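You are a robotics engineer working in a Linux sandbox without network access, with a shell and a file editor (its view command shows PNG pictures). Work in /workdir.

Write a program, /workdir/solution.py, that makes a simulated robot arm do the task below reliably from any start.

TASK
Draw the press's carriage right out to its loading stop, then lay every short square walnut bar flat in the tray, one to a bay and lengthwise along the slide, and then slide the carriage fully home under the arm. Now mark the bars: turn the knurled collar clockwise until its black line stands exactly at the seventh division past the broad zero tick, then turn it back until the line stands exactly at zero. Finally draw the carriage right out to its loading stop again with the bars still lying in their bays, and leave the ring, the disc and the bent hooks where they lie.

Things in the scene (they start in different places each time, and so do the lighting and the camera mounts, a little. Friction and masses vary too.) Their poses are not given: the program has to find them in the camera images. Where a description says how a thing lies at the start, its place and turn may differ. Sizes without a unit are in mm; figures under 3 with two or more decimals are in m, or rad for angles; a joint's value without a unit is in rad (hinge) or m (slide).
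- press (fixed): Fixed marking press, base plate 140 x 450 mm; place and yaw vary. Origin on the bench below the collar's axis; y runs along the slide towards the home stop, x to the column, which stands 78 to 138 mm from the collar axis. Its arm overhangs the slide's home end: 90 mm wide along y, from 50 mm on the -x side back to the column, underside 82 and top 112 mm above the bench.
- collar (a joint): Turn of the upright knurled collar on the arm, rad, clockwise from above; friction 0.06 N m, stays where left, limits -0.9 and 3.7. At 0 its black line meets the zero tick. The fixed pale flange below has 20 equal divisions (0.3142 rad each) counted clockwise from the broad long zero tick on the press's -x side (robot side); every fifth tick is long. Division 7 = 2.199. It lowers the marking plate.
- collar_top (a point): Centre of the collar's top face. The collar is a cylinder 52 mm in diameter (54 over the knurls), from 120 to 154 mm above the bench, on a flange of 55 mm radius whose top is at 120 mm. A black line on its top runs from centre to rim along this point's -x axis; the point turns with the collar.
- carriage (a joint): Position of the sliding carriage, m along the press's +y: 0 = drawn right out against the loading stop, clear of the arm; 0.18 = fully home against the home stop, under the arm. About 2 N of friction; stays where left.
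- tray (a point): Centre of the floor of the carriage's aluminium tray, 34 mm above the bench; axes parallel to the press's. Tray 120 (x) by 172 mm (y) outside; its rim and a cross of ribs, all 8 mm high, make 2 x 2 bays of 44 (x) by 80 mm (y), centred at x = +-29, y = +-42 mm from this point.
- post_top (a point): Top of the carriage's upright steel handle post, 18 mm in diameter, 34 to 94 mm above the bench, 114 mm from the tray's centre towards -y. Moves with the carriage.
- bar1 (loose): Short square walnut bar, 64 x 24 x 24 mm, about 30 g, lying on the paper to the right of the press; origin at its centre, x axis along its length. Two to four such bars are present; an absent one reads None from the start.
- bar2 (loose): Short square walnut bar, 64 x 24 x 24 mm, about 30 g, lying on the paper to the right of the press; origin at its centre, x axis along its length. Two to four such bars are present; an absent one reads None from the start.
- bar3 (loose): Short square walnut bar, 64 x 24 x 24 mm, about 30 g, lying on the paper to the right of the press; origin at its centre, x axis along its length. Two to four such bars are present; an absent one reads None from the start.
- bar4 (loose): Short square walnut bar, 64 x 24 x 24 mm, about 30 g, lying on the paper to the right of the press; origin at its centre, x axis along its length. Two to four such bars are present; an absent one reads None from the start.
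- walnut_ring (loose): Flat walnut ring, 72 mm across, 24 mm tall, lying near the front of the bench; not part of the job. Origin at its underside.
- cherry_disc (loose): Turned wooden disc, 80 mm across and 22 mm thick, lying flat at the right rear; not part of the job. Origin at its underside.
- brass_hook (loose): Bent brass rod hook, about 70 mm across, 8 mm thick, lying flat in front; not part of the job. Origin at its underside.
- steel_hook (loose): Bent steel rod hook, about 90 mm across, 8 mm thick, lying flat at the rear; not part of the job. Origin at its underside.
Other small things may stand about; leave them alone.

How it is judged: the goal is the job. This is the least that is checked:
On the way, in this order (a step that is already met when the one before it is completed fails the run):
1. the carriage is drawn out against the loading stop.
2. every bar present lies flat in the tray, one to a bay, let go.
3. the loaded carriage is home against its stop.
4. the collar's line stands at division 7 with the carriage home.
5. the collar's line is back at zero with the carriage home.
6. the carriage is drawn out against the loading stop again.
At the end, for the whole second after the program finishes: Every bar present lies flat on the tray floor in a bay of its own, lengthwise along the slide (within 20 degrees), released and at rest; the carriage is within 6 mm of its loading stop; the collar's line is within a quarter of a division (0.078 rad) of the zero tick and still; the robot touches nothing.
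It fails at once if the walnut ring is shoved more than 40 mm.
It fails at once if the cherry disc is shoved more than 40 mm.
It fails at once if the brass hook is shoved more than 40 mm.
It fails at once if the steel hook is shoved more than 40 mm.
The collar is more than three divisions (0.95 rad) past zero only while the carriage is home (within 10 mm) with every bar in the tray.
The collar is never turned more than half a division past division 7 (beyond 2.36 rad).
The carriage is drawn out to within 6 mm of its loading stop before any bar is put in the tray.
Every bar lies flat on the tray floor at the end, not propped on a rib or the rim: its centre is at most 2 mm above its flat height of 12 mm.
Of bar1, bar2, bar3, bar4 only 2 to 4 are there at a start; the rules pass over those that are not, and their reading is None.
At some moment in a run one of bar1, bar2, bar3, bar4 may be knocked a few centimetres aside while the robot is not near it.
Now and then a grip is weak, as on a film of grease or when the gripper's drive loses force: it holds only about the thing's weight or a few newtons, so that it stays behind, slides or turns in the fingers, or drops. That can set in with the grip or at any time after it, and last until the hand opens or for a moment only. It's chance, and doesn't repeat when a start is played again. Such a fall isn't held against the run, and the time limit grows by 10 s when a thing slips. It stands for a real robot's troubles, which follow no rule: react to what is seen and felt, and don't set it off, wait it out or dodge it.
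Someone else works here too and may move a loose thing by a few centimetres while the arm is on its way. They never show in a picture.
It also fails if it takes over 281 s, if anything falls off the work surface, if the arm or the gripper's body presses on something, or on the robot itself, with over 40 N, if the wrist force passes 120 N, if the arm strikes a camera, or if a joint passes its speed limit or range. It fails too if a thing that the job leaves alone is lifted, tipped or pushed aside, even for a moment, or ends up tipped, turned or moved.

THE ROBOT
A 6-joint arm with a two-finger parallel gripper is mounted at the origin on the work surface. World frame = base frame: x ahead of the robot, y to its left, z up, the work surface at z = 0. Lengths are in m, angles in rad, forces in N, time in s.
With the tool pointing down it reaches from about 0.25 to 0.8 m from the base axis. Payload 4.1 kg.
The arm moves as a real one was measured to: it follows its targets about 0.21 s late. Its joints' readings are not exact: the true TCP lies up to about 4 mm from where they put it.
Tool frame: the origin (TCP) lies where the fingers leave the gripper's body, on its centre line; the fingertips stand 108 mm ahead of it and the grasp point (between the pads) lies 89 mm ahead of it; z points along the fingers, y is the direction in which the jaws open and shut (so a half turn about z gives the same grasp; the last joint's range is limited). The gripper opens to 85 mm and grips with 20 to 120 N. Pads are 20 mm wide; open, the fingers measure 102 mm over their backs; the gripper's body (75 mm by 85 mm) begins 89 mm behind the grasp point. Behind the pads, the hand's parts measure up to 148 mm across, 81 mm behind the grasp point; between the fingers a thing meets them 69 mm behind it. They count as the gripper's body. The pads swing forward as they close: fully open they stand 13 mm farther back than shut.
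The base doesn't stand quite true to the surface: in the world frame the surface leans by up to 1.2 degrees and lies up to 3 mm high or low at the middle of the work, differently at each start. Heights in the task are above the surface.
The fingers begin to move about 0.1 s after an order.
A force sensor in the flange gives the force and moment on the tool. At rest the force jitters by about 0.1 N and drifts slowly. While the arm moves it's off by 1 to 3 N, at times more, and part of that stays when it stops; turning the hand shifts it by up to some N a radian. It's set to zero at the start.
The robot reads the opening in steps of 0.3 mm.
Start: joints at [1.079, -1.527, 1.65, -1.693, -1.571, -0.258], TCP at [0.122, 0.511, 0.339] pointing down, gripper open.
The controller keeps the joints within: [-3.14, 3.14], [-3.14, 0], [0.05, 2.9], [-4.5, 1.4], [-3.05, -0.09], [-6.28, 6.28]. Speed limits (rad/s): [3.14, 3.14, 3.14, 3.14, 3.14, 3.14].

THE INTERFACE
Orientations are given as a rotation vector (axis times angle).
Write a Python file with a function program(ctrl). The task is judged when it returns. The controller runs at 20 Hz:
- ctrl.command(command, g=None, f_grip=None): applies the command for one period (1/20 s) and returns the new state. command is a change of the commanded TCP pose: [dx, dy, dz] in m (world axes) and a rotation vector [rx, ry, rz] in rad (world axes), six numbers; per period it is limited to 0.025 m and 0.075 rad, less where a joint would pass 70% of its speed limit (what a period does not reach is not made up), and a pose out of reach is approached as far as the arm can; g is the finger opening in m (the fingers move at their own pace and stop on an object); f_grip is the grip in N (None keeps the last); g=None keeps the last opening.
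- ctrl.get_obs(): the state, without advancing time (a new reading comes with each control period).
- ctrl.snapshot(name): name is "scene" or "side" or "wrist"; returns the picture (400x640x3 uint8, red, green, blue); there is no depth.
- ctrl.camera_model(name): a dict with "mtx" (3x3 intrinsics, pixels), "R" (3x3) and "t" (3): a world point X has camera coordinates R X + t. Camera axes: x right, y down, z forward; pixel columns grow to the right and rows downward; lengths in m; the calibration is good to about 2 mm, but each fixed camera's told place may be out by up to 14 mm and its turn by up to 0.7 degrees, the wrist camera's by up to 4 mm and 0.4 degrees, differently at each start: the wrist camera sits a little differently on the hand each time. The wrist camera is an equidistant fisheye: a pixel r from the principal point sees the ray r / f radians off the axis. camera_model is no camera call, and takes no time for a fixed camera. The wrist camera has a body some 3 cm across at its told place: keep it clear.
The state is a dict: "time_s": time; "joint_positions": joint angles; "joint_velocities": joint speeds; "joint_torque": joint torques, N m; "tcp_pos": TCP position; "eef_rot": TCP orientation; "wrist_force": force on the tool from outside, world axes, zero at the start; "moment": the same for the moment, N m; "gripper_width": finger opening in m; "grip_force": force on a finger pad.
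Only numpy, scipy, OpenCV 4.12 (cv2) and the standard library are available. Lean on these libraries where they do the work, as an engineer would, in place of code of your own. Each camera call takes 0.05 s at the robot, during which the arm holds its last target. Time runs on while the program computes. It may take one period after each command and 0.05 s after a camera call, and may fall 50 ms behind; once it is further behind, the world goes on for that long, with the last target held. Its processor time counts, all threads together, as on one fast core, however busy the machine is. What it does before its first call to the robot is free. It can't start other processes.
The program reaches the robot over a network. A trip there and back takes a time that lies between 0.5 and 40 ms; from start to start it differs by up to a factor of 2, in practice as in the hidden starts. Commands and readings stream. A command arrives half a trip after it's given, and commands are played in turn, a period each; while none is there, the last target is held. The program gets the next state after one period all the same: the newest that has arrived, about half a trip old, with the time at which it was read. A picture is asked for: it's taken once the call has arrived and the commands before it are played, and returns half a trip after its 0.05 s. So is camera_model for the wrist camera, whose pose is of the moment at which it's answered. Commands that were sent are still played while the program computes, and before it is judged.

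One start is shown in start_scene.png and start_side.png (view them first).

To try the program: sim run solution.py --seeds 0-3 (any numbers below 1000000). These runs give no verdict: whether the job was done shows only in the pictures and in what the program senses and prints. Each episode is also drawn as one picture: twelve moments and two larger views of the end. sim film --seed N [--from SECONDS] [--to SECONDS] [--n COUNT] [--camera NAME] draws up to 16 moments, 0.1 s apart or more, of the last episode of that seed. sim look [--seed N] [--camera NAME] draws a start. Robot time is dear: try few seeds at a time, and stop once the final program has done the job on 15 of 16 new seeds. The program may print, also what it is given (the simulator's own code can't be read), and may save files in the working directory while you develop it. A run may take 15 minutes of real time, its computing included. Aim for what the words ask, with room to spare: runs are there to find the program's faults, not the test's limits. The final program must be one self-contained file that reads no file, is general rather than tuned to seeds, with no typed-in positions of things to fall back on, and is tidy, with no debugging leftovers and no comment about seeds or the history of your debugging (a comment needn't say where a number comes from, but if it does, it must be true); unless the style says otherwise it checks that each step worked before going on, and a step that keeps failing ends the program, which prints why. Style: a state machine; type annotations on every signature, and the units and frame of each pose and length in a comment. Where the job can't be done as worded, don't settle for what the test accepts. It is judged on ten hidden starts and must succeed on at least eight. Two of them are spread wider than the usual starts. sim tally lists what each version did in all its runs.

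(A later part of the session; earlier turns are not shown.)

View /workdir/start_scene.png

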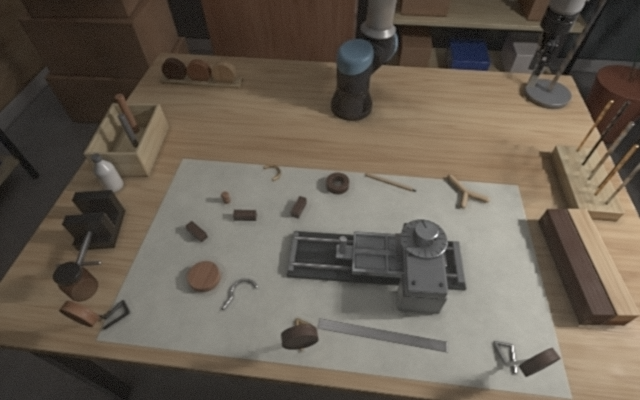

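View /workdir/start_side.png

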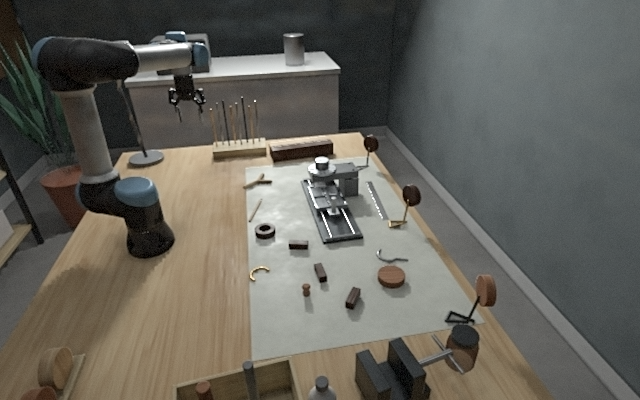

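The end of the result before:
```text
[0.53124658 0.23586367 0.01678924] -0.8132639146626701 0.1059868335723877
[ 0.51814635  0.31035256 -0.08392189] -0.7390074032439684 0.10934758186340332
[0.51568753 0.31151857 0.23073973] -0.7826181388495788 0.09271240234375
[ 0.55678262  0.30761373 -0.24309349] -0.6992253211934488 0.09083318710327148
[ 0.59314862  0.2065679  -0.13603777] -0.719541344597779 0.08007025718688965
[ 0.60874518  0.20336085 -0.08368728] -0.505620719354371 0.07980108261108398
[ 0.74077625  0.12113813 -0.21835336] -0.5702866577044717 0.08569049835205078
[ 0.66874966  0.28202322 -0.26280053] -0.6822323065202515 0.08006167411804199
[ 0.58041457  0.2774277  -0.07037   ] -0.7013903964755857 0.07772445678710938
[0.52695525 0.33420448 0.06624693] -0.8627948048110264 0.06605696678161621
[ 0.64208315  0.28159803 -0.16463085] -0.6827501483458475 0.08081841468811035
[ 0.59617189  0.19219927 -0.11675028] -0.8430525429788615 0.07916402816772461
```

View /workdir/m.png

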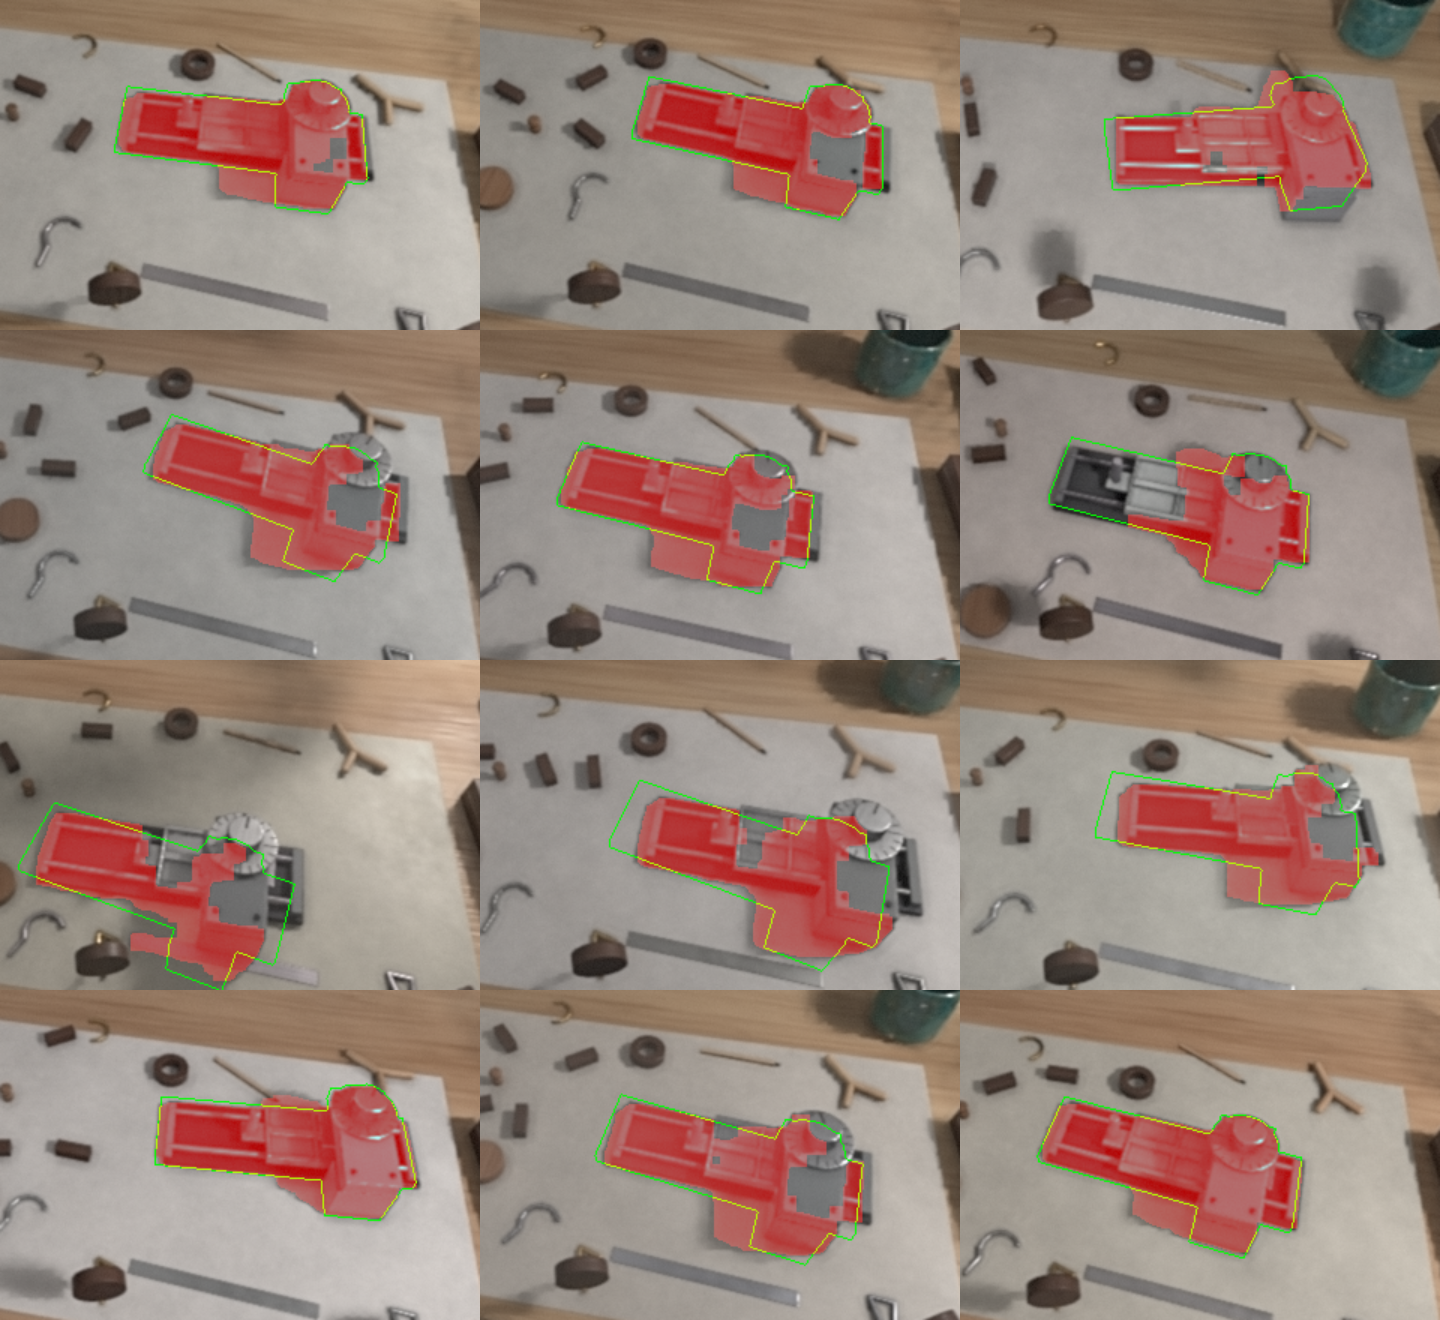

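```bash
cd /workdir; (sed '/^if __name__/,$d' dev/coarse.py; cat <<'E'
from scipy.spatial.transform import Rotation as Rot
def down(yaw): return Rot.from_matrix(rz(yaw)@np.diag([1,-1,-1.]))
def program(ctrl):
    np.set_printoptions(precision=4,suppress=True)
    D=[]
    sc=(ctrl.snapshot('scene'),ctrl.camera_model('scene'))
    p=coarse(*sc); print(p)
    o=ctrl.get_obs(); st=dict(p=o['tcp_pos'].copy(),R=Rot.from_rotvec(o['eef_rot']))
    def move(P,yaw):
        R=down(yaw); dp=P-st['p']; dr=(R*st['R'].inv()).as_rotvec()
        n=int(max(np.linalg.norm(dp)/.017,np.linalg.norm(dr)/.065)*1.6)+4
        s=np.diff((1-np.cos(np.linspace(0,np.pi,n+1)))/2)
        for k in s: ctrl.command(np.r_[dp*k,dr*k])
        st.update(p=P,R=R); e=[]
        for i in range(12): o=ctrl.command(np.zeros(6)); e.append(np.linalg.norm(o['tcp_pos']-P)*1e3)
        print(np.round(e,1),(o['tcp_pos']-P)*1e3,(Rot.from_rotvec(o['eef_rot'])*R.inv()).as_rotvec(),o['wrist_force'])
        D.append((ctrl.snapshot('wrist'),ctrl.camera_model('wrist'),ctrl.get_obs()))
    W=lambda x,y,z: np.array([p[0],p[1],0])+rz(p[2])@[x,y,z]
    move(W(0,-.11,.40),np.pi/2+p[2])
    move(W(0,-.06,.30),np.pi/2+p[2])
    move(W(0,-.2,.29),np.pi/2+p[2])
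    move(W(0,0,.30),np.pi+p[2])
    move(W(0,-.15,.36),np.pi+p[2])
    move(np.array([.5,-.3,.42]),np.pi)
    move(np.array([.5,-.3,.42]),np.pi/2)
    move(np.array([.5,-.3,.24]),np.pi/2)
    pickle.dump((sc,D),open(f'data/w_{time.time_ns()}.pkl','wb'))
E
) > dev/p2.py; sim run dev/p2.py --seeds 1; sim run dev/p2.py --seeds 6; python3 -c "
import cv2,numpy as np,pickle,glob
for j,f in enumerate(sorted(glob.glob('data/w_*'))):
    im=[d[0] for d in pickle.load(open(f,'rb'))[1]]
    cv2.imwrite(f'm{j}.png',np.vstack([np.hstack(im[i:i+2]) for i in (0,2,4,6)])[...,::-1])"
```

View /workdir/m0.png

View /workdir/m1.png

```text
seed 1: ran (19.43 s)
  peaks (forces smoothed over 0.04 s; joint_speed as a share of its limit): {'wrist_N': 0.92, 'joint_speed': 0.36}
  printed:
    [0.5157 0.3115 0.2307]
    [7.5 5.  3.2 2.1 1.3 0.8 0.5 0.3 0.2 0.1 0.1 0.1] [-0.0371  0.0318 -0.0121] [-0.      0.     -0.0001] [ 0.9585  2.3432 -0.1774]
    [18.4 12.3  8.   5.1  3.3  2.1  1.3  0.8  0.5  0.3  0.2  0.1] [ 0.0235 -0.0536  0.1206] [-0.  0. -0.] [ 0.892   1.0849 -0.3727]
    [16.9 11.3  7.4  4.7  3.   1.9  1.2  0.7  0.5  0.3  0.2  0.1] [-0.016   0.1211  0.0027] [ 0. -0. -0.] [ 0.8327  2.1    -0.2455]
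    [4.5 3.  2.  1.3 0.8 0.5 0.3 0.2 0.1 0.1 0.1 0. ] [ 0.0129 -0.0322 -0.0052] [-0.     -0.     -0.0003] [-0.9485  6.9808  0.0732]
    [16.  10.7  7.   4.5  2.8  1.8  1.1  0.7  0.5  0.3  0.2  0.1] [-0.0138  0.0993 -0.0383] [-0. -0. -0.] [-0.2821  7.1991  0.1248]
    [8.2 5.5 3.6 2.3 1.5 0.9 0.6 0.4 0.2 0.1 0.1 0.1] [ 0.0132  0.0558 -0.0154] [-0. -0.  0.] [0.7988 6.8668 0.2216]
    [0. 0. 0. 0. 0. 0. 0. 0. 0. 0. 0. 0.] [ 0.001   0.0046 -0.0016] [0.     0.     0.0003] [0.0848 0.719  0.5788]
    [16.2 10.7  6.9  4.4  2.9  1.8  1.1  0.7  0.4  0.3  0.2  0.1] [0.011  0.001  0.1046] [ 0.  0. -0.] [0.6938 1.6681 0.6445]
seed 1 drawn, picture: /workdir/pics/film_14_1.png
1 run
seed 6: ran (20.04 s)
  peaks (forces smoothed over 0.04 s; joint_speed as a share of its limit): {'wrist_N': 0.93, 'joint_speed': 0.36}
  printed:
    [ 0.7408  0.1211 -0.2184]
    [5.3 3.5 2.3 1.5 0.9 0.6 0.4 0.2 0.1 0.1 0.1 0. ] [-0.0263  0.0275 -0.0158] [0. 0. 0.] [-0.592   0.0075  0.1877]
    [18.3 12.2  7.9  5.1  3.3  2.1  1.3  0.8  0.5  0.3  0.2  0.1] [-0.0169 -0.0566  0.1106] [0. 0. 0.] [ 0.0193 -0.1748  0.5493]
    [16.7 11.2  7.3  4.7  2.9  1.9  1.2  0.7  0.5  0.3  0.2  0.1] [ 0.026   0.1114 -0.0045] [ 0.  0. -0.] [-0.6369  0.2037  0.624 ]
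    [4.5 3.  1.9 1.2 0.8 0.5 0.3 0.2 0.1 0.1 0.  0. ] [-0.0085 -0.0246 -0.0061] [ 0.      0.     -0.0002] [-4.9971 -1.3019  0.072 ]
    [15.9 10.6  6.8  4.4  2.8  1.7  1.1  0.7  0.4  0.3  0.2  0.1] [ 0.0225  0.0852 -0.0284] [-0. -0. -0.] [-4.4237 -1.8367  0.3486]
    [10.6  7.   4.6  2.9  1.9  1.2  0.7  0.5  0.3  0.2  0.1  0.1] [ 0.0427  0.0557 -0.0048] [-0.     -0.     -0.0001] [-4.705  -2.5147 -0.0397]
    [0. 0. 0. 0. 0. 0. 0. 0. 0. 0. 0. 0.] [-0.0035  0.0028  0.0099] [ 0.     -0.      0.0003] [-0.4702 -0.3092 -0.0596]
    [16.2 10.7  6.9  4.4  2.9  1.8  1.1  0.7  0.4  0.3  0.2  0.1] [-0.0029 -0.0107  0.1159] [ 0.  0. -0.] [-1.3417  0.2127  0.7072]
seed 6 drawn, picture: /workdir/pics/film_15_6.png
1 run
```

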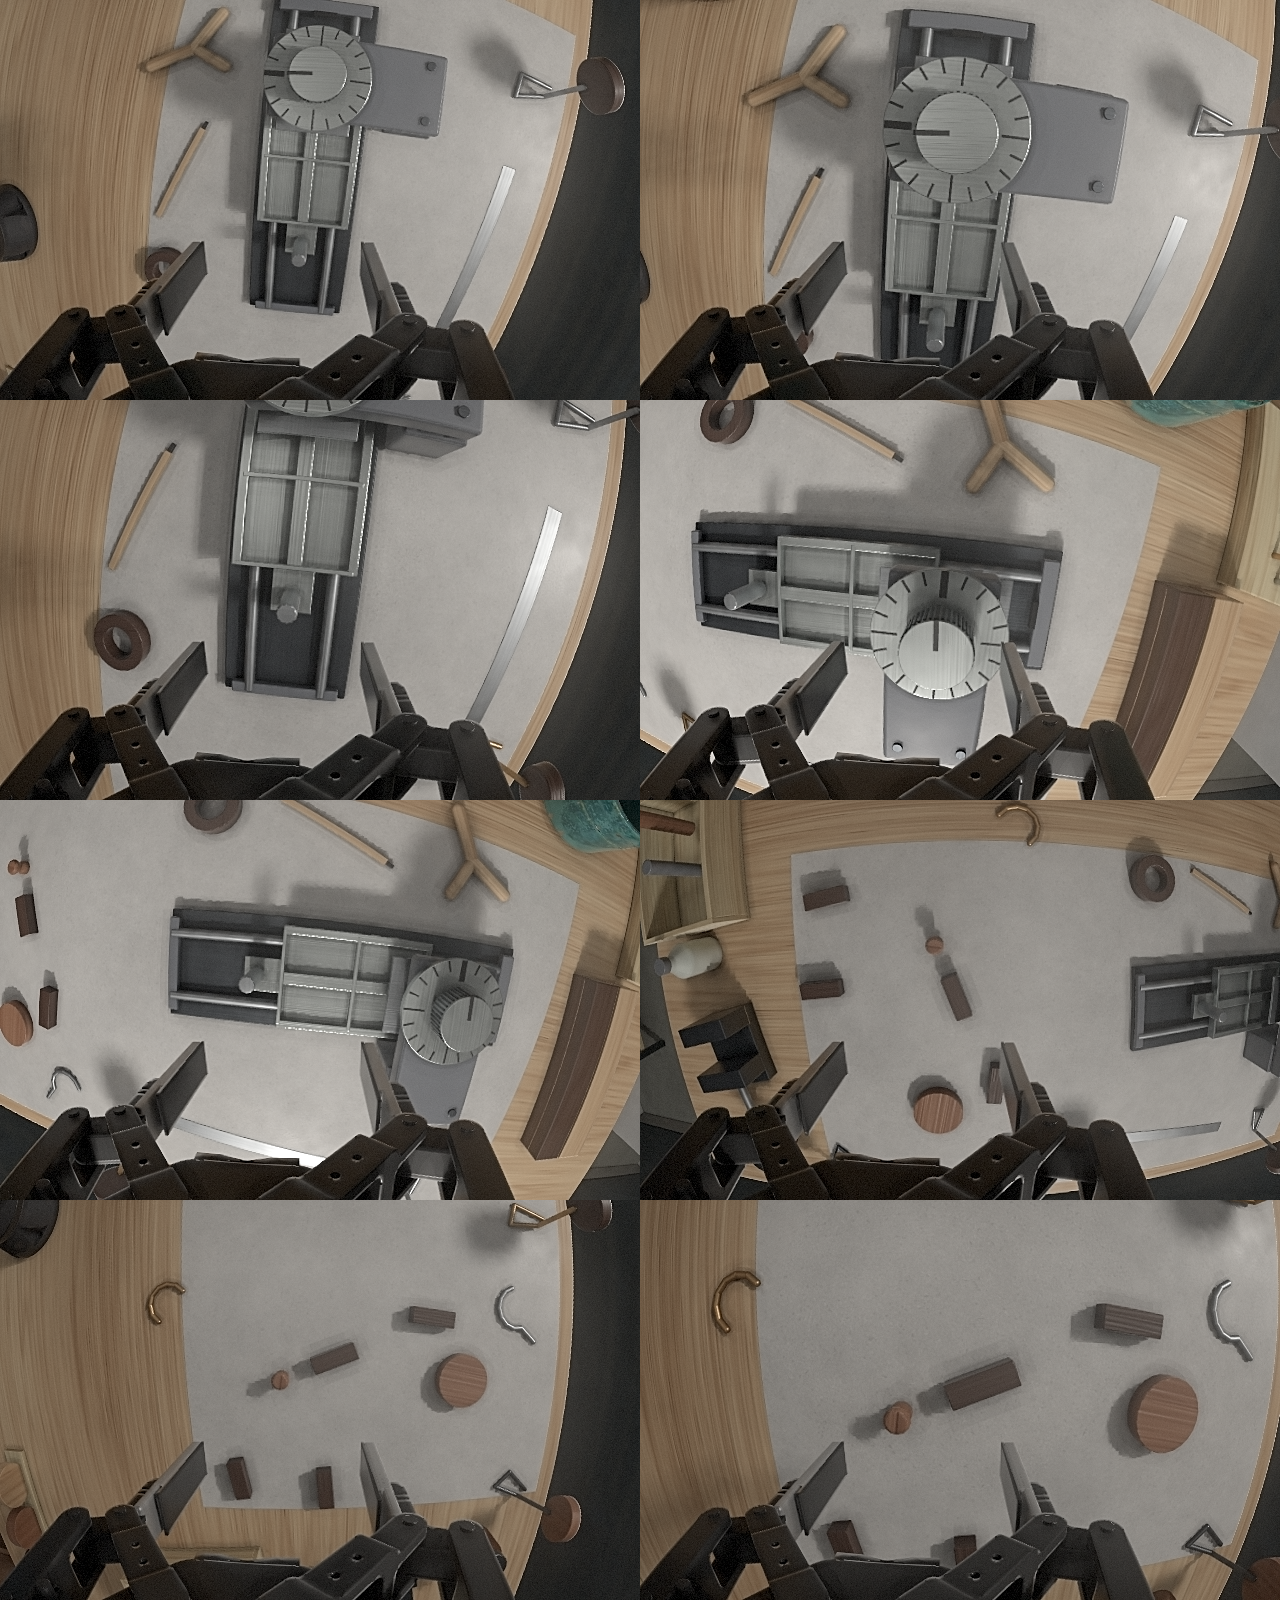

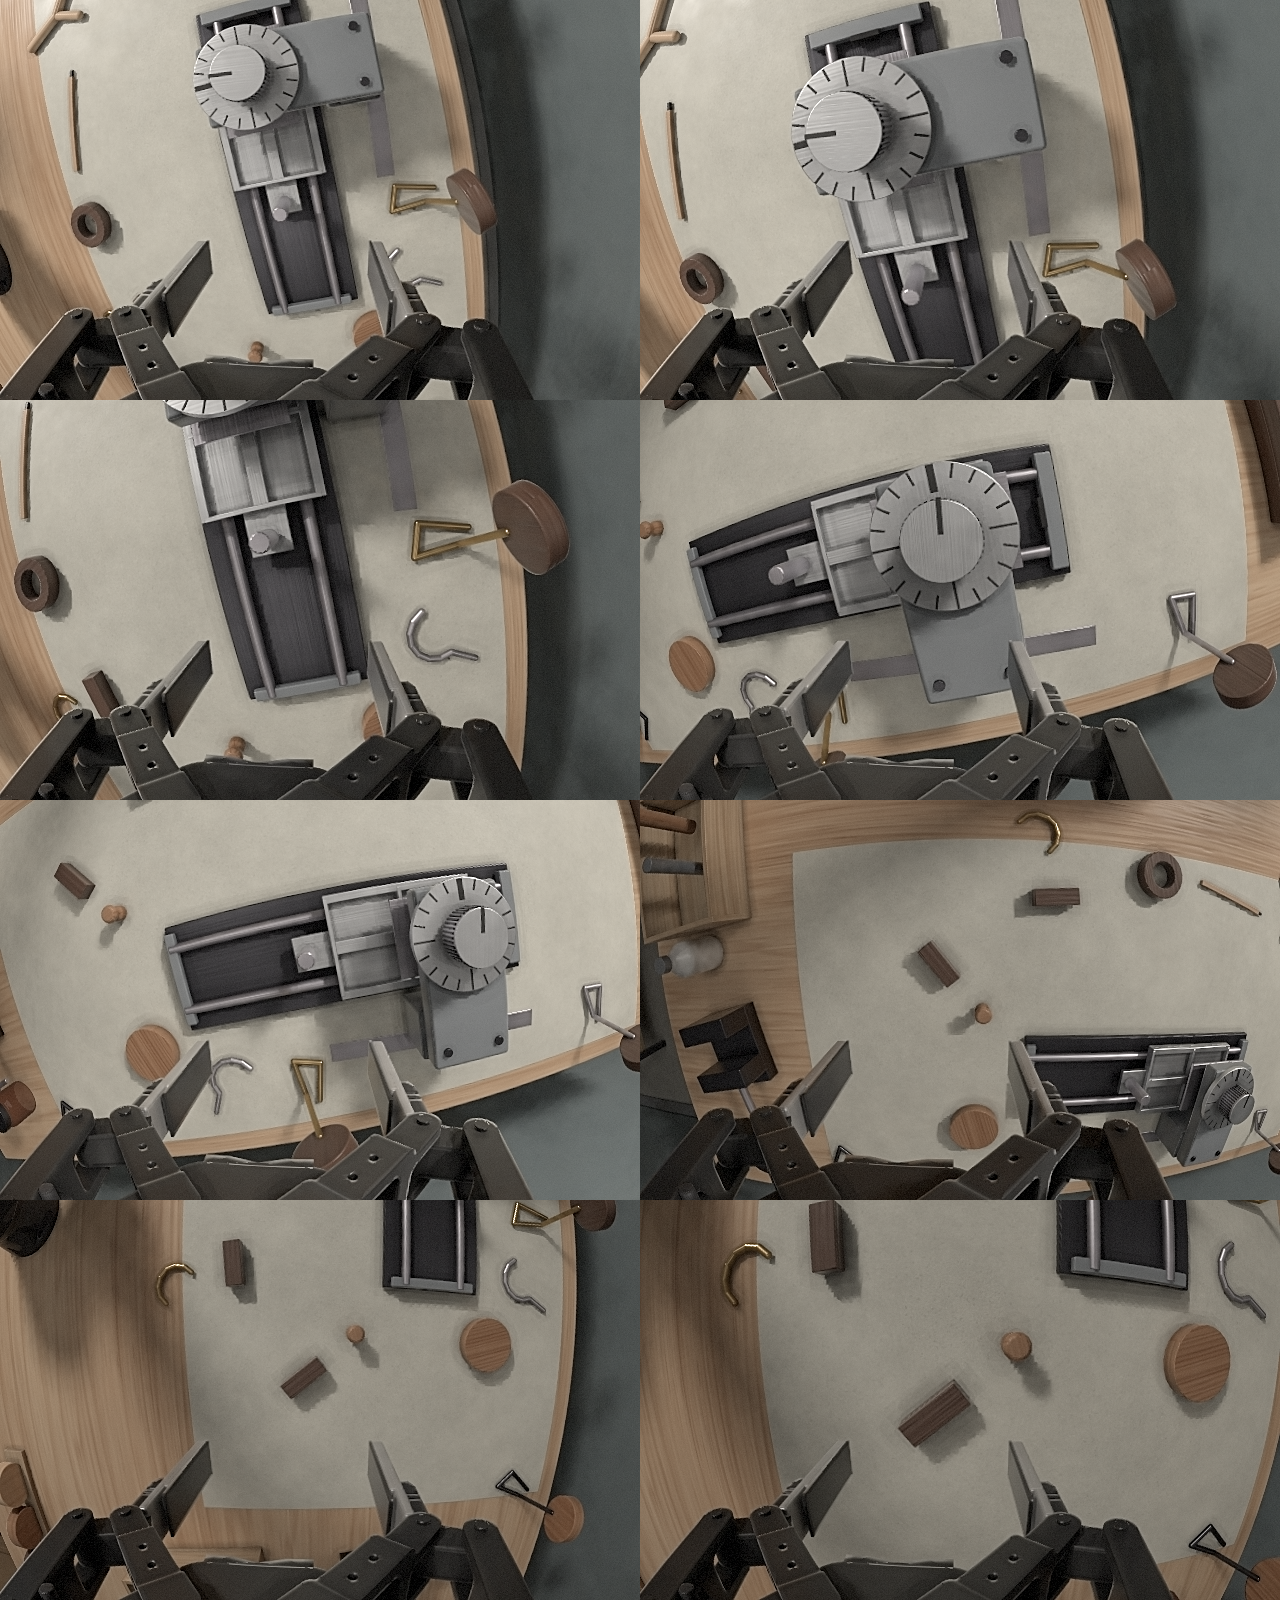

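```bash
cd /workdir; cat > dev/v.py <<'E'
import cv2,numpy as np,pickle,glob
from scipy.spatial.transform import Rotation as Rot
def proj(m,P):
    q=P@m['R'].T+m['t']; r=np.hypot(q[...,0],q[...,1])+1e-12; k=np.arctan2(r,q[...,2])/r*m['mtx'][0,0]
    return q[...,:2]*k[...,None]+m['mtx'][:2,2]
def rect(img,m,c,z,hx,hy,res):
    X,Y=np.meshgrid(np.arange(-hx,hx,res)+c[0],np.arange(-hy,hy,res)+c[1],indexing='ij')
    uv=proj(m,np.stack([X,Y,0*X+z],-1)).astype('f4'); return cv2.remap(img,uv[...,0],uv[...,1],cv2.INTER_CUBIC)
if __name__=='__main__':
    F=[pickle.load(open(f,'rb')) for f in sorted(glob.glob('data/w_*'))]
    for sc,D in F:
      for im,m,o in D[::3]:
        R=Rot.from_rotvec(o['eef_rot']).as_matrix(); print(R.T@(-m['R'].T@m['t']-o['tcp_pos']),Rot.from_matrix(R.T@m['R'].T).as_rotvec(), m['mtx'][[0,0,1],[0,2,2]])
    a=[rect(*F[0][1][i][:2],(.53,.32),.12,.075,.075,.00025) for i in (0,1,3)]
    b=[rect(*F[1][1][i][:2],(.70,.13),.12,.075,.075,.00025) for i in (0,1,3)]
    c=[rect(*F[0][1][2][:2],(.55,.13),.042,.09,.225,.00025),rect(*F[1][1][2][:2],(.70,-.02),.042,.09,.225,.00025)]
    cv2.imwrite('m.png',np.vstack([np.hstack(a),np.hstack(b)])[...,::-1])
    cv2.imwrite('m1.png',np.vstack(c)[...,::-1])
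E
python3 dev/v.py
```

View /workdir/m.png

View /workdir/m1.png

```text
[ 0.07600134  0.02030056 -0.07954957] [-0.19961138 -0.19883624  1.56087296] [352.54677761 321.39666981 201.95951374]
[ 0.07599055  0.0203047  -0.0795526 ] [-0.19961917 -0.19882857  1.56087854] [352.54677761 321.39666981 201.95951374]
[ 0.07598467  0.0202987  -0.07955656] [-0.19962716 -0.19884674  1.56089679] [352.54677761 321.39666981 201.95951374]
[ 0.07599496  0.02030107 -0.07954886] [-0.19960452 -0.19884805  1.56089273] [352.54677761 321.39666981 201.95951374]
[ 0.0759908   0.02030363 -0.0795509 ] [-0.19959575 -0.19884114  1.56089334] [352.54677761 321.39666981 201.95951374]
[ 0.07598977  0.0203042  -0.07955252] [-0.19960703 -0.19883539  1.56089785] [352.54677761 321.39666981 201.95951374]
```

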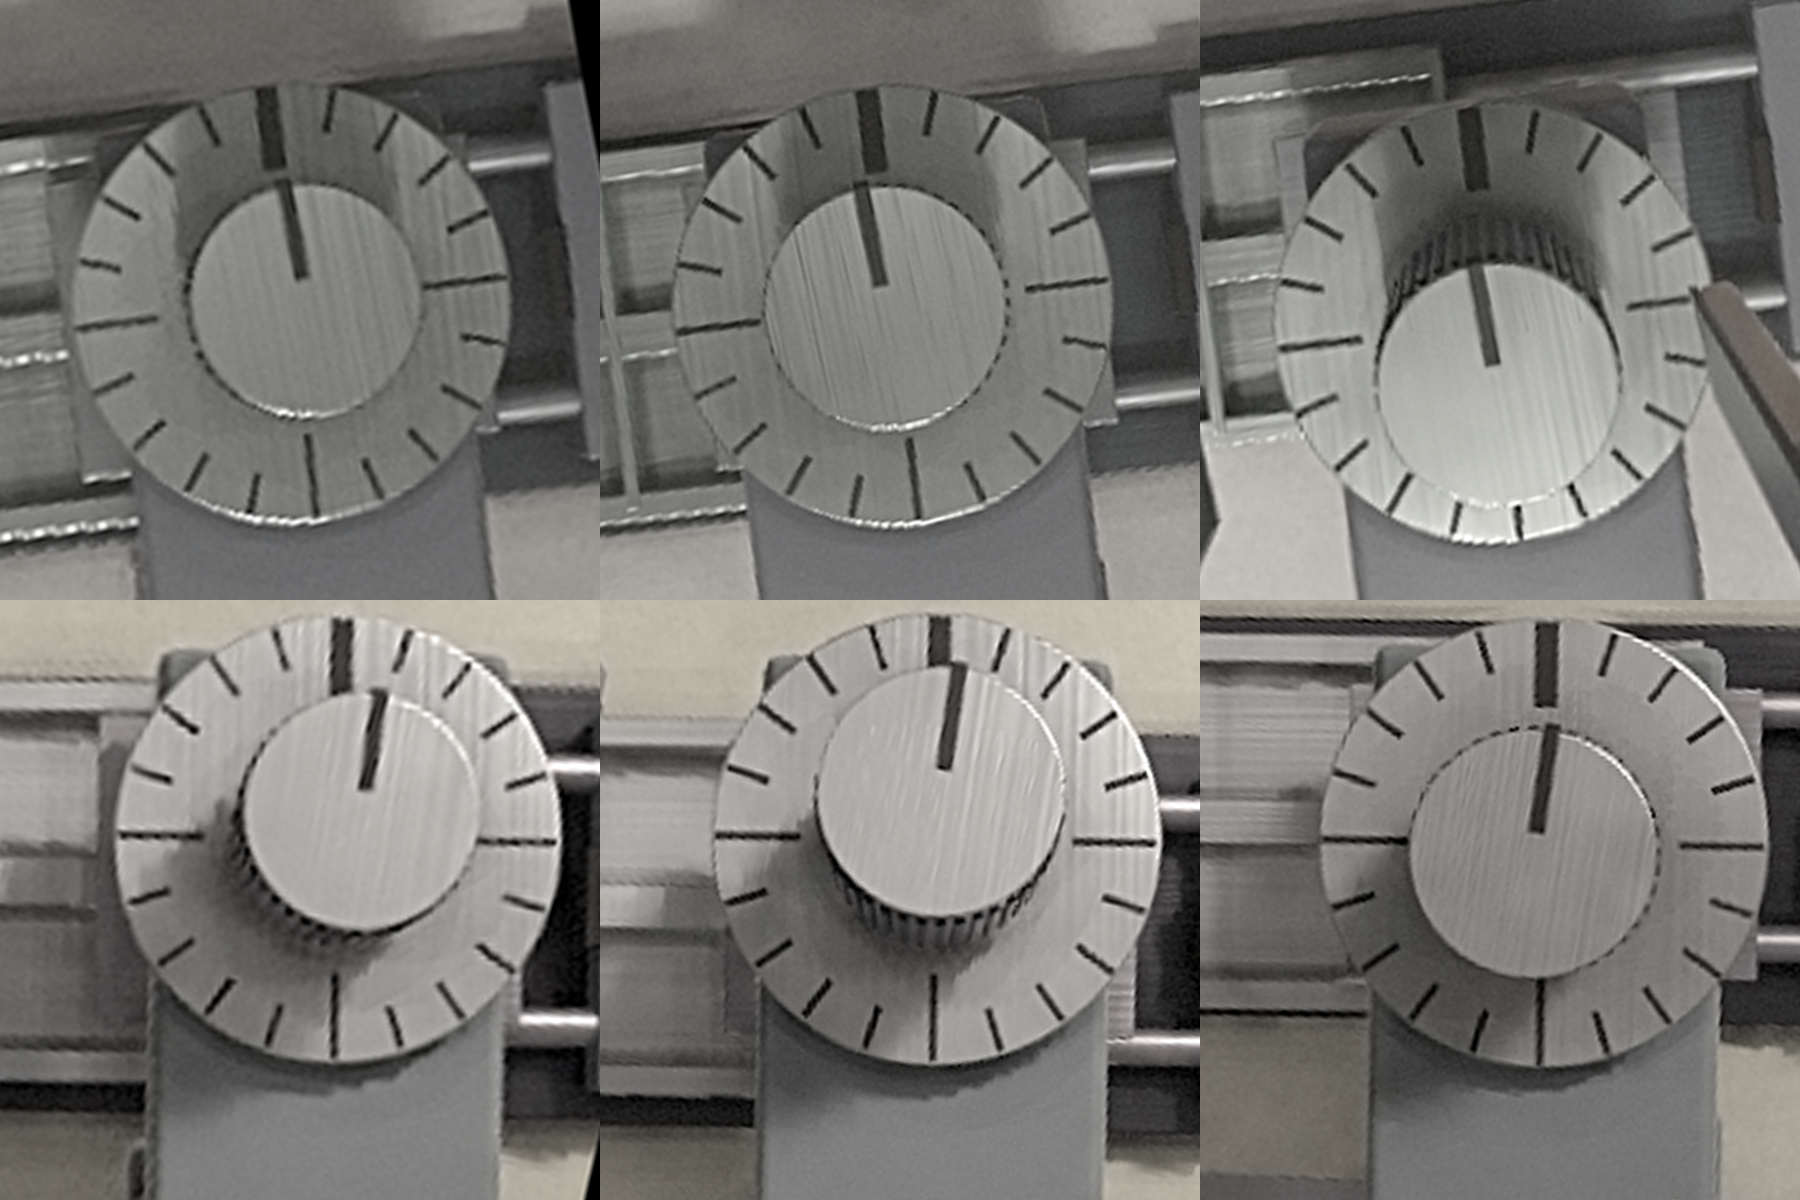

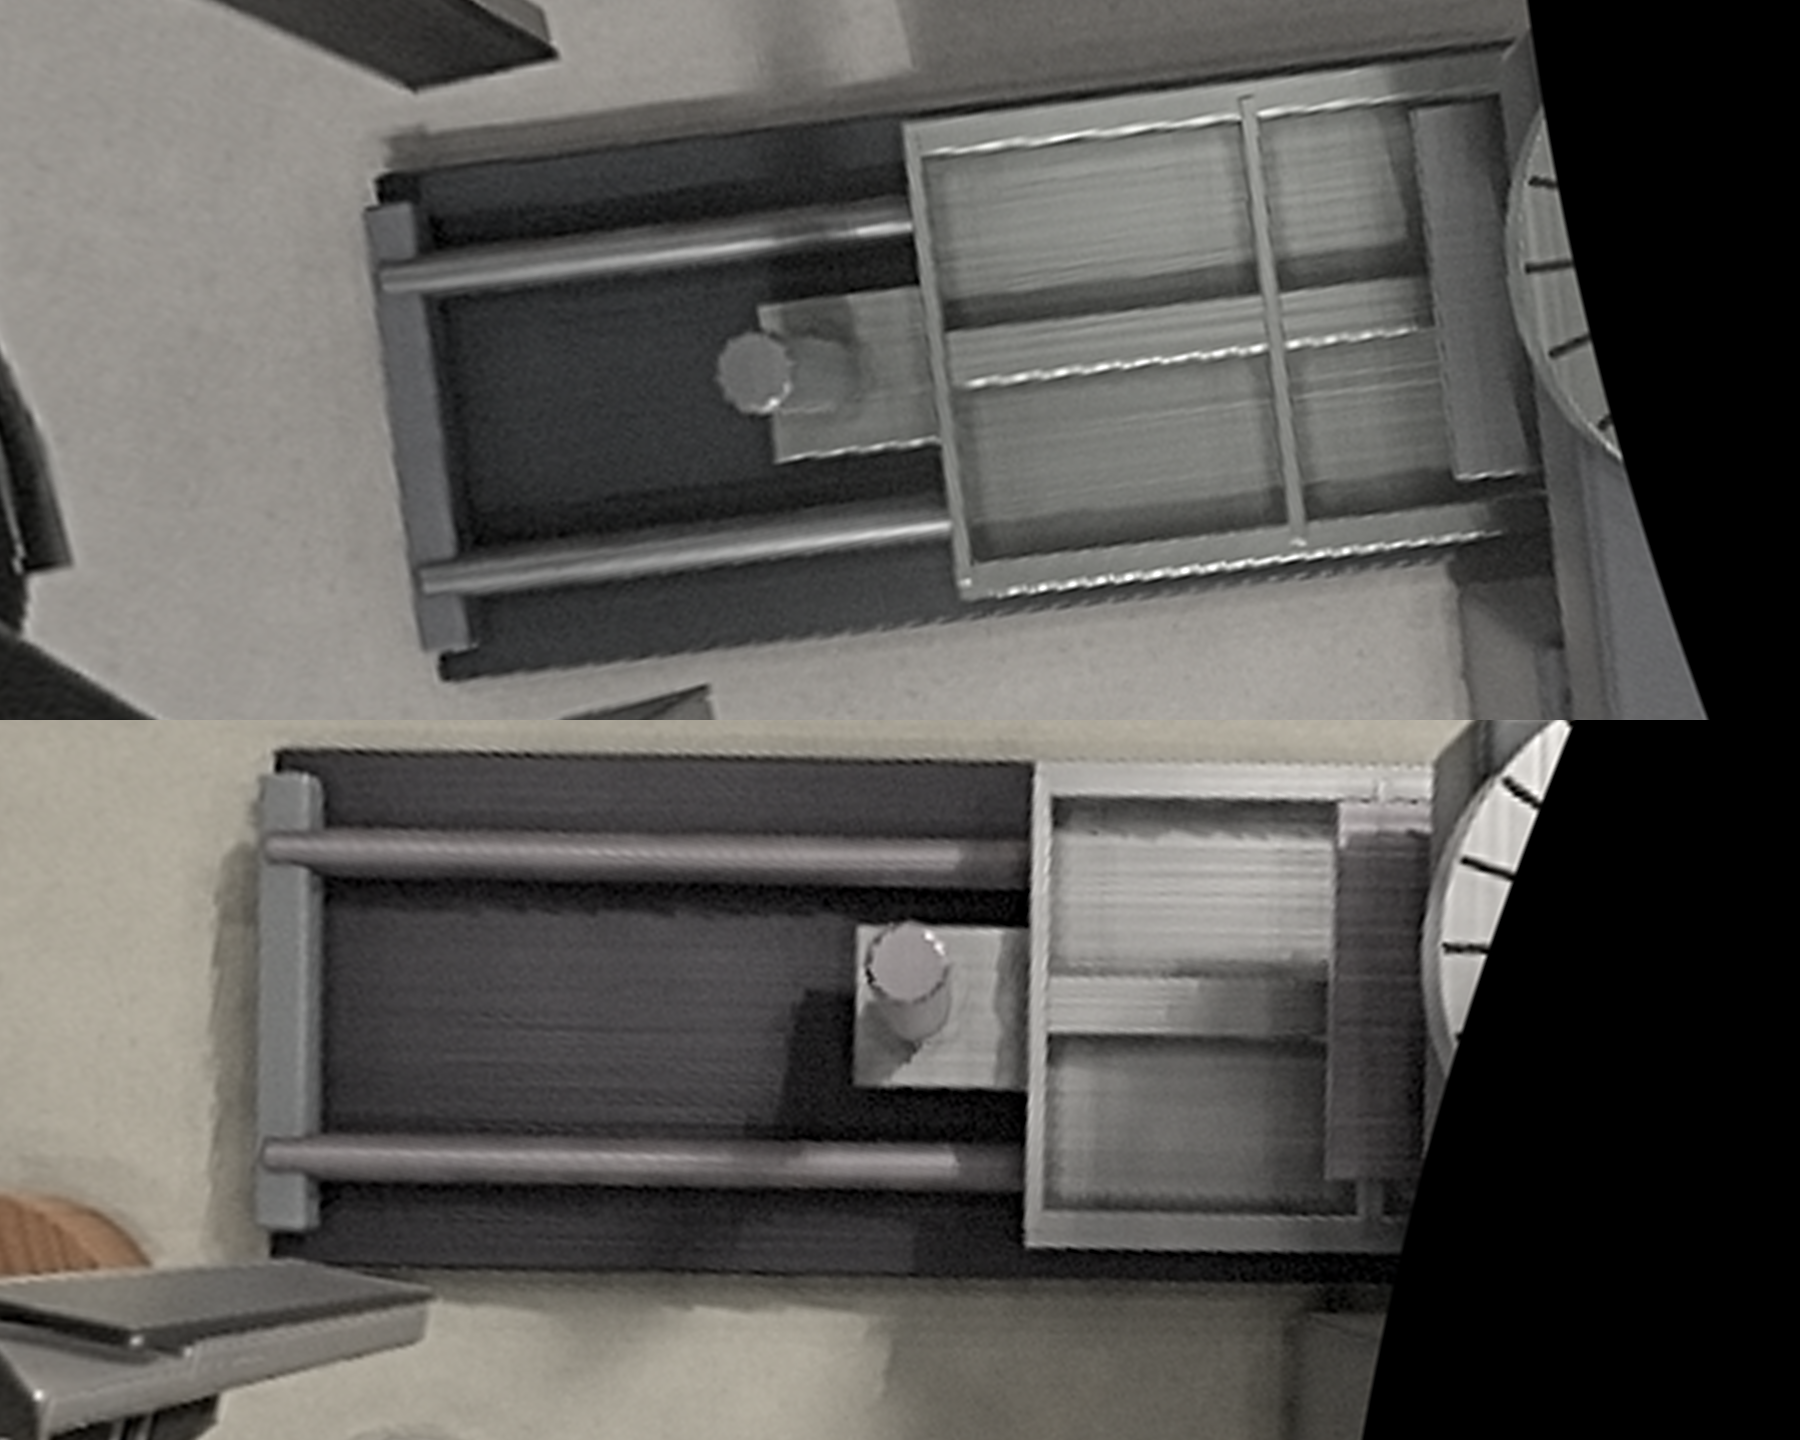

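```bash
cd /workdir; python3 -c "import scipy;print(scipy.__version__)"; cat > dev/c.py <<'E'
import cv2,numpy as np,pickle,glob
F=[pickle.load(open(f,'rb')) for f in sorted(glob.glob('data/w_*'))]
rows=[]
for im in [F[0][1][5][0],F[0][1][7][0],F[1][1][5][0],F[1][1][7][0]]:
    f=np.log(cv2.GaussianBlur(im.astype('f4'),(0,0),1)+8)
    c=f[:230].reshape(-1,3); c=c[np.ptp(c,axis=1)<.22]; c=c[c[:,1]>np.median(c[:,1])]; w=np.median(c,0); print(np.exp(w)-8)
    f-=w
    g=lambda a:np.repeat(np.clip(a,0,255).astype('u1')[...,None],3,2)
    rows.append(np.hstack([im,g((f[...,0]-f[...,1])*600+60),g((f[...,1]-f[...,2])*600+60)]))
    if len(rows)==1: pts=dict(bar=(316,195),bar2=(186,97),ring=(497,75),pawn=(294,145),disc=(298,310),wood=(250,20),sh=(305,165),plate=(530,205))
    elif len(rows)==2: pts=dict(bar=(340,183),bar2=(490,120),pawn=(255,215),disc=(520,210),wood=(60,150),sh=(440,125))
    elif len(rows)==3: pts=dict(bar=(298,165),bar2=(415,97),pawn=(343,213),disc=(332,327),wood=(250,20),plate=(450,270))
    else: pts=dict(bar=(295,215),bar2=(186,40),pawn=(376,145),disc=(560,160),wood=(60,150),wood2=(60,40),plate=(480,30))
    for k,(x,y) in pts.items():
        v=f[y-1:y+2,x-1:x+2].mean((0,1)); print('  ',k,np.round([v[1],v[0]-v[1],v[1]-v[2]],2))
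cv2.imwrite('m.png',np.vstack(rows)[...,::-1])
E
python3 dev/c.py
```

View /workdir/m.png

```text
1.16.1
[146.4597  142.98183 137.96126]
   bar [-0.65  0.1   0.03]
   bar2 [-0.88  0.13  0.06]
   ring [-0.75  0.09  0.05]
   pawn [-0.49  0.2   0.11]
   disc [-0.32  0.2   0.12]
   wood [-0.31  0.14  0.19]
   sh [-0.44  0.01  0.01]
   plate [-0.78 -0.03 -0.03]
[147.67574 144.17819 139.13017]
   bar [-0.76  0.11  0.04]
   bar2 [-0.56  0.07  0.02]
   pawn [-0.62  0.25  0.15]
   disc [-0.45  0.21  0.13]
   wood [-0.34  0.15  0.2 ]
   sh [-0.39  0.    0.  ]
[164.56976 159.33966 146.7329 ]
   bar [-0.95  0.19  0.06]
   bar2 [-0.78  0.15  0.03]
   pawn [-0.46  0.21  0.15]
   disc [-0.54  0.23  0.16]
   wood [-0.44  0.15  0.13]
   plate [-1.35  0.   -0.11]
[142.1155  137.40671 126.0034 ]
   bar [-0.9   0.19  0.05]
   bar2 [-0.73  0.14  0.03]
   pawn [-0.45  0.21  0.15]
   disc [-0.55  0.25  0.18]
   wood [-0.55  0.17  0.15]
   wood2 [-0.74  0.17  0.13]
   plate [-1.21 -0.   -0.11]
```

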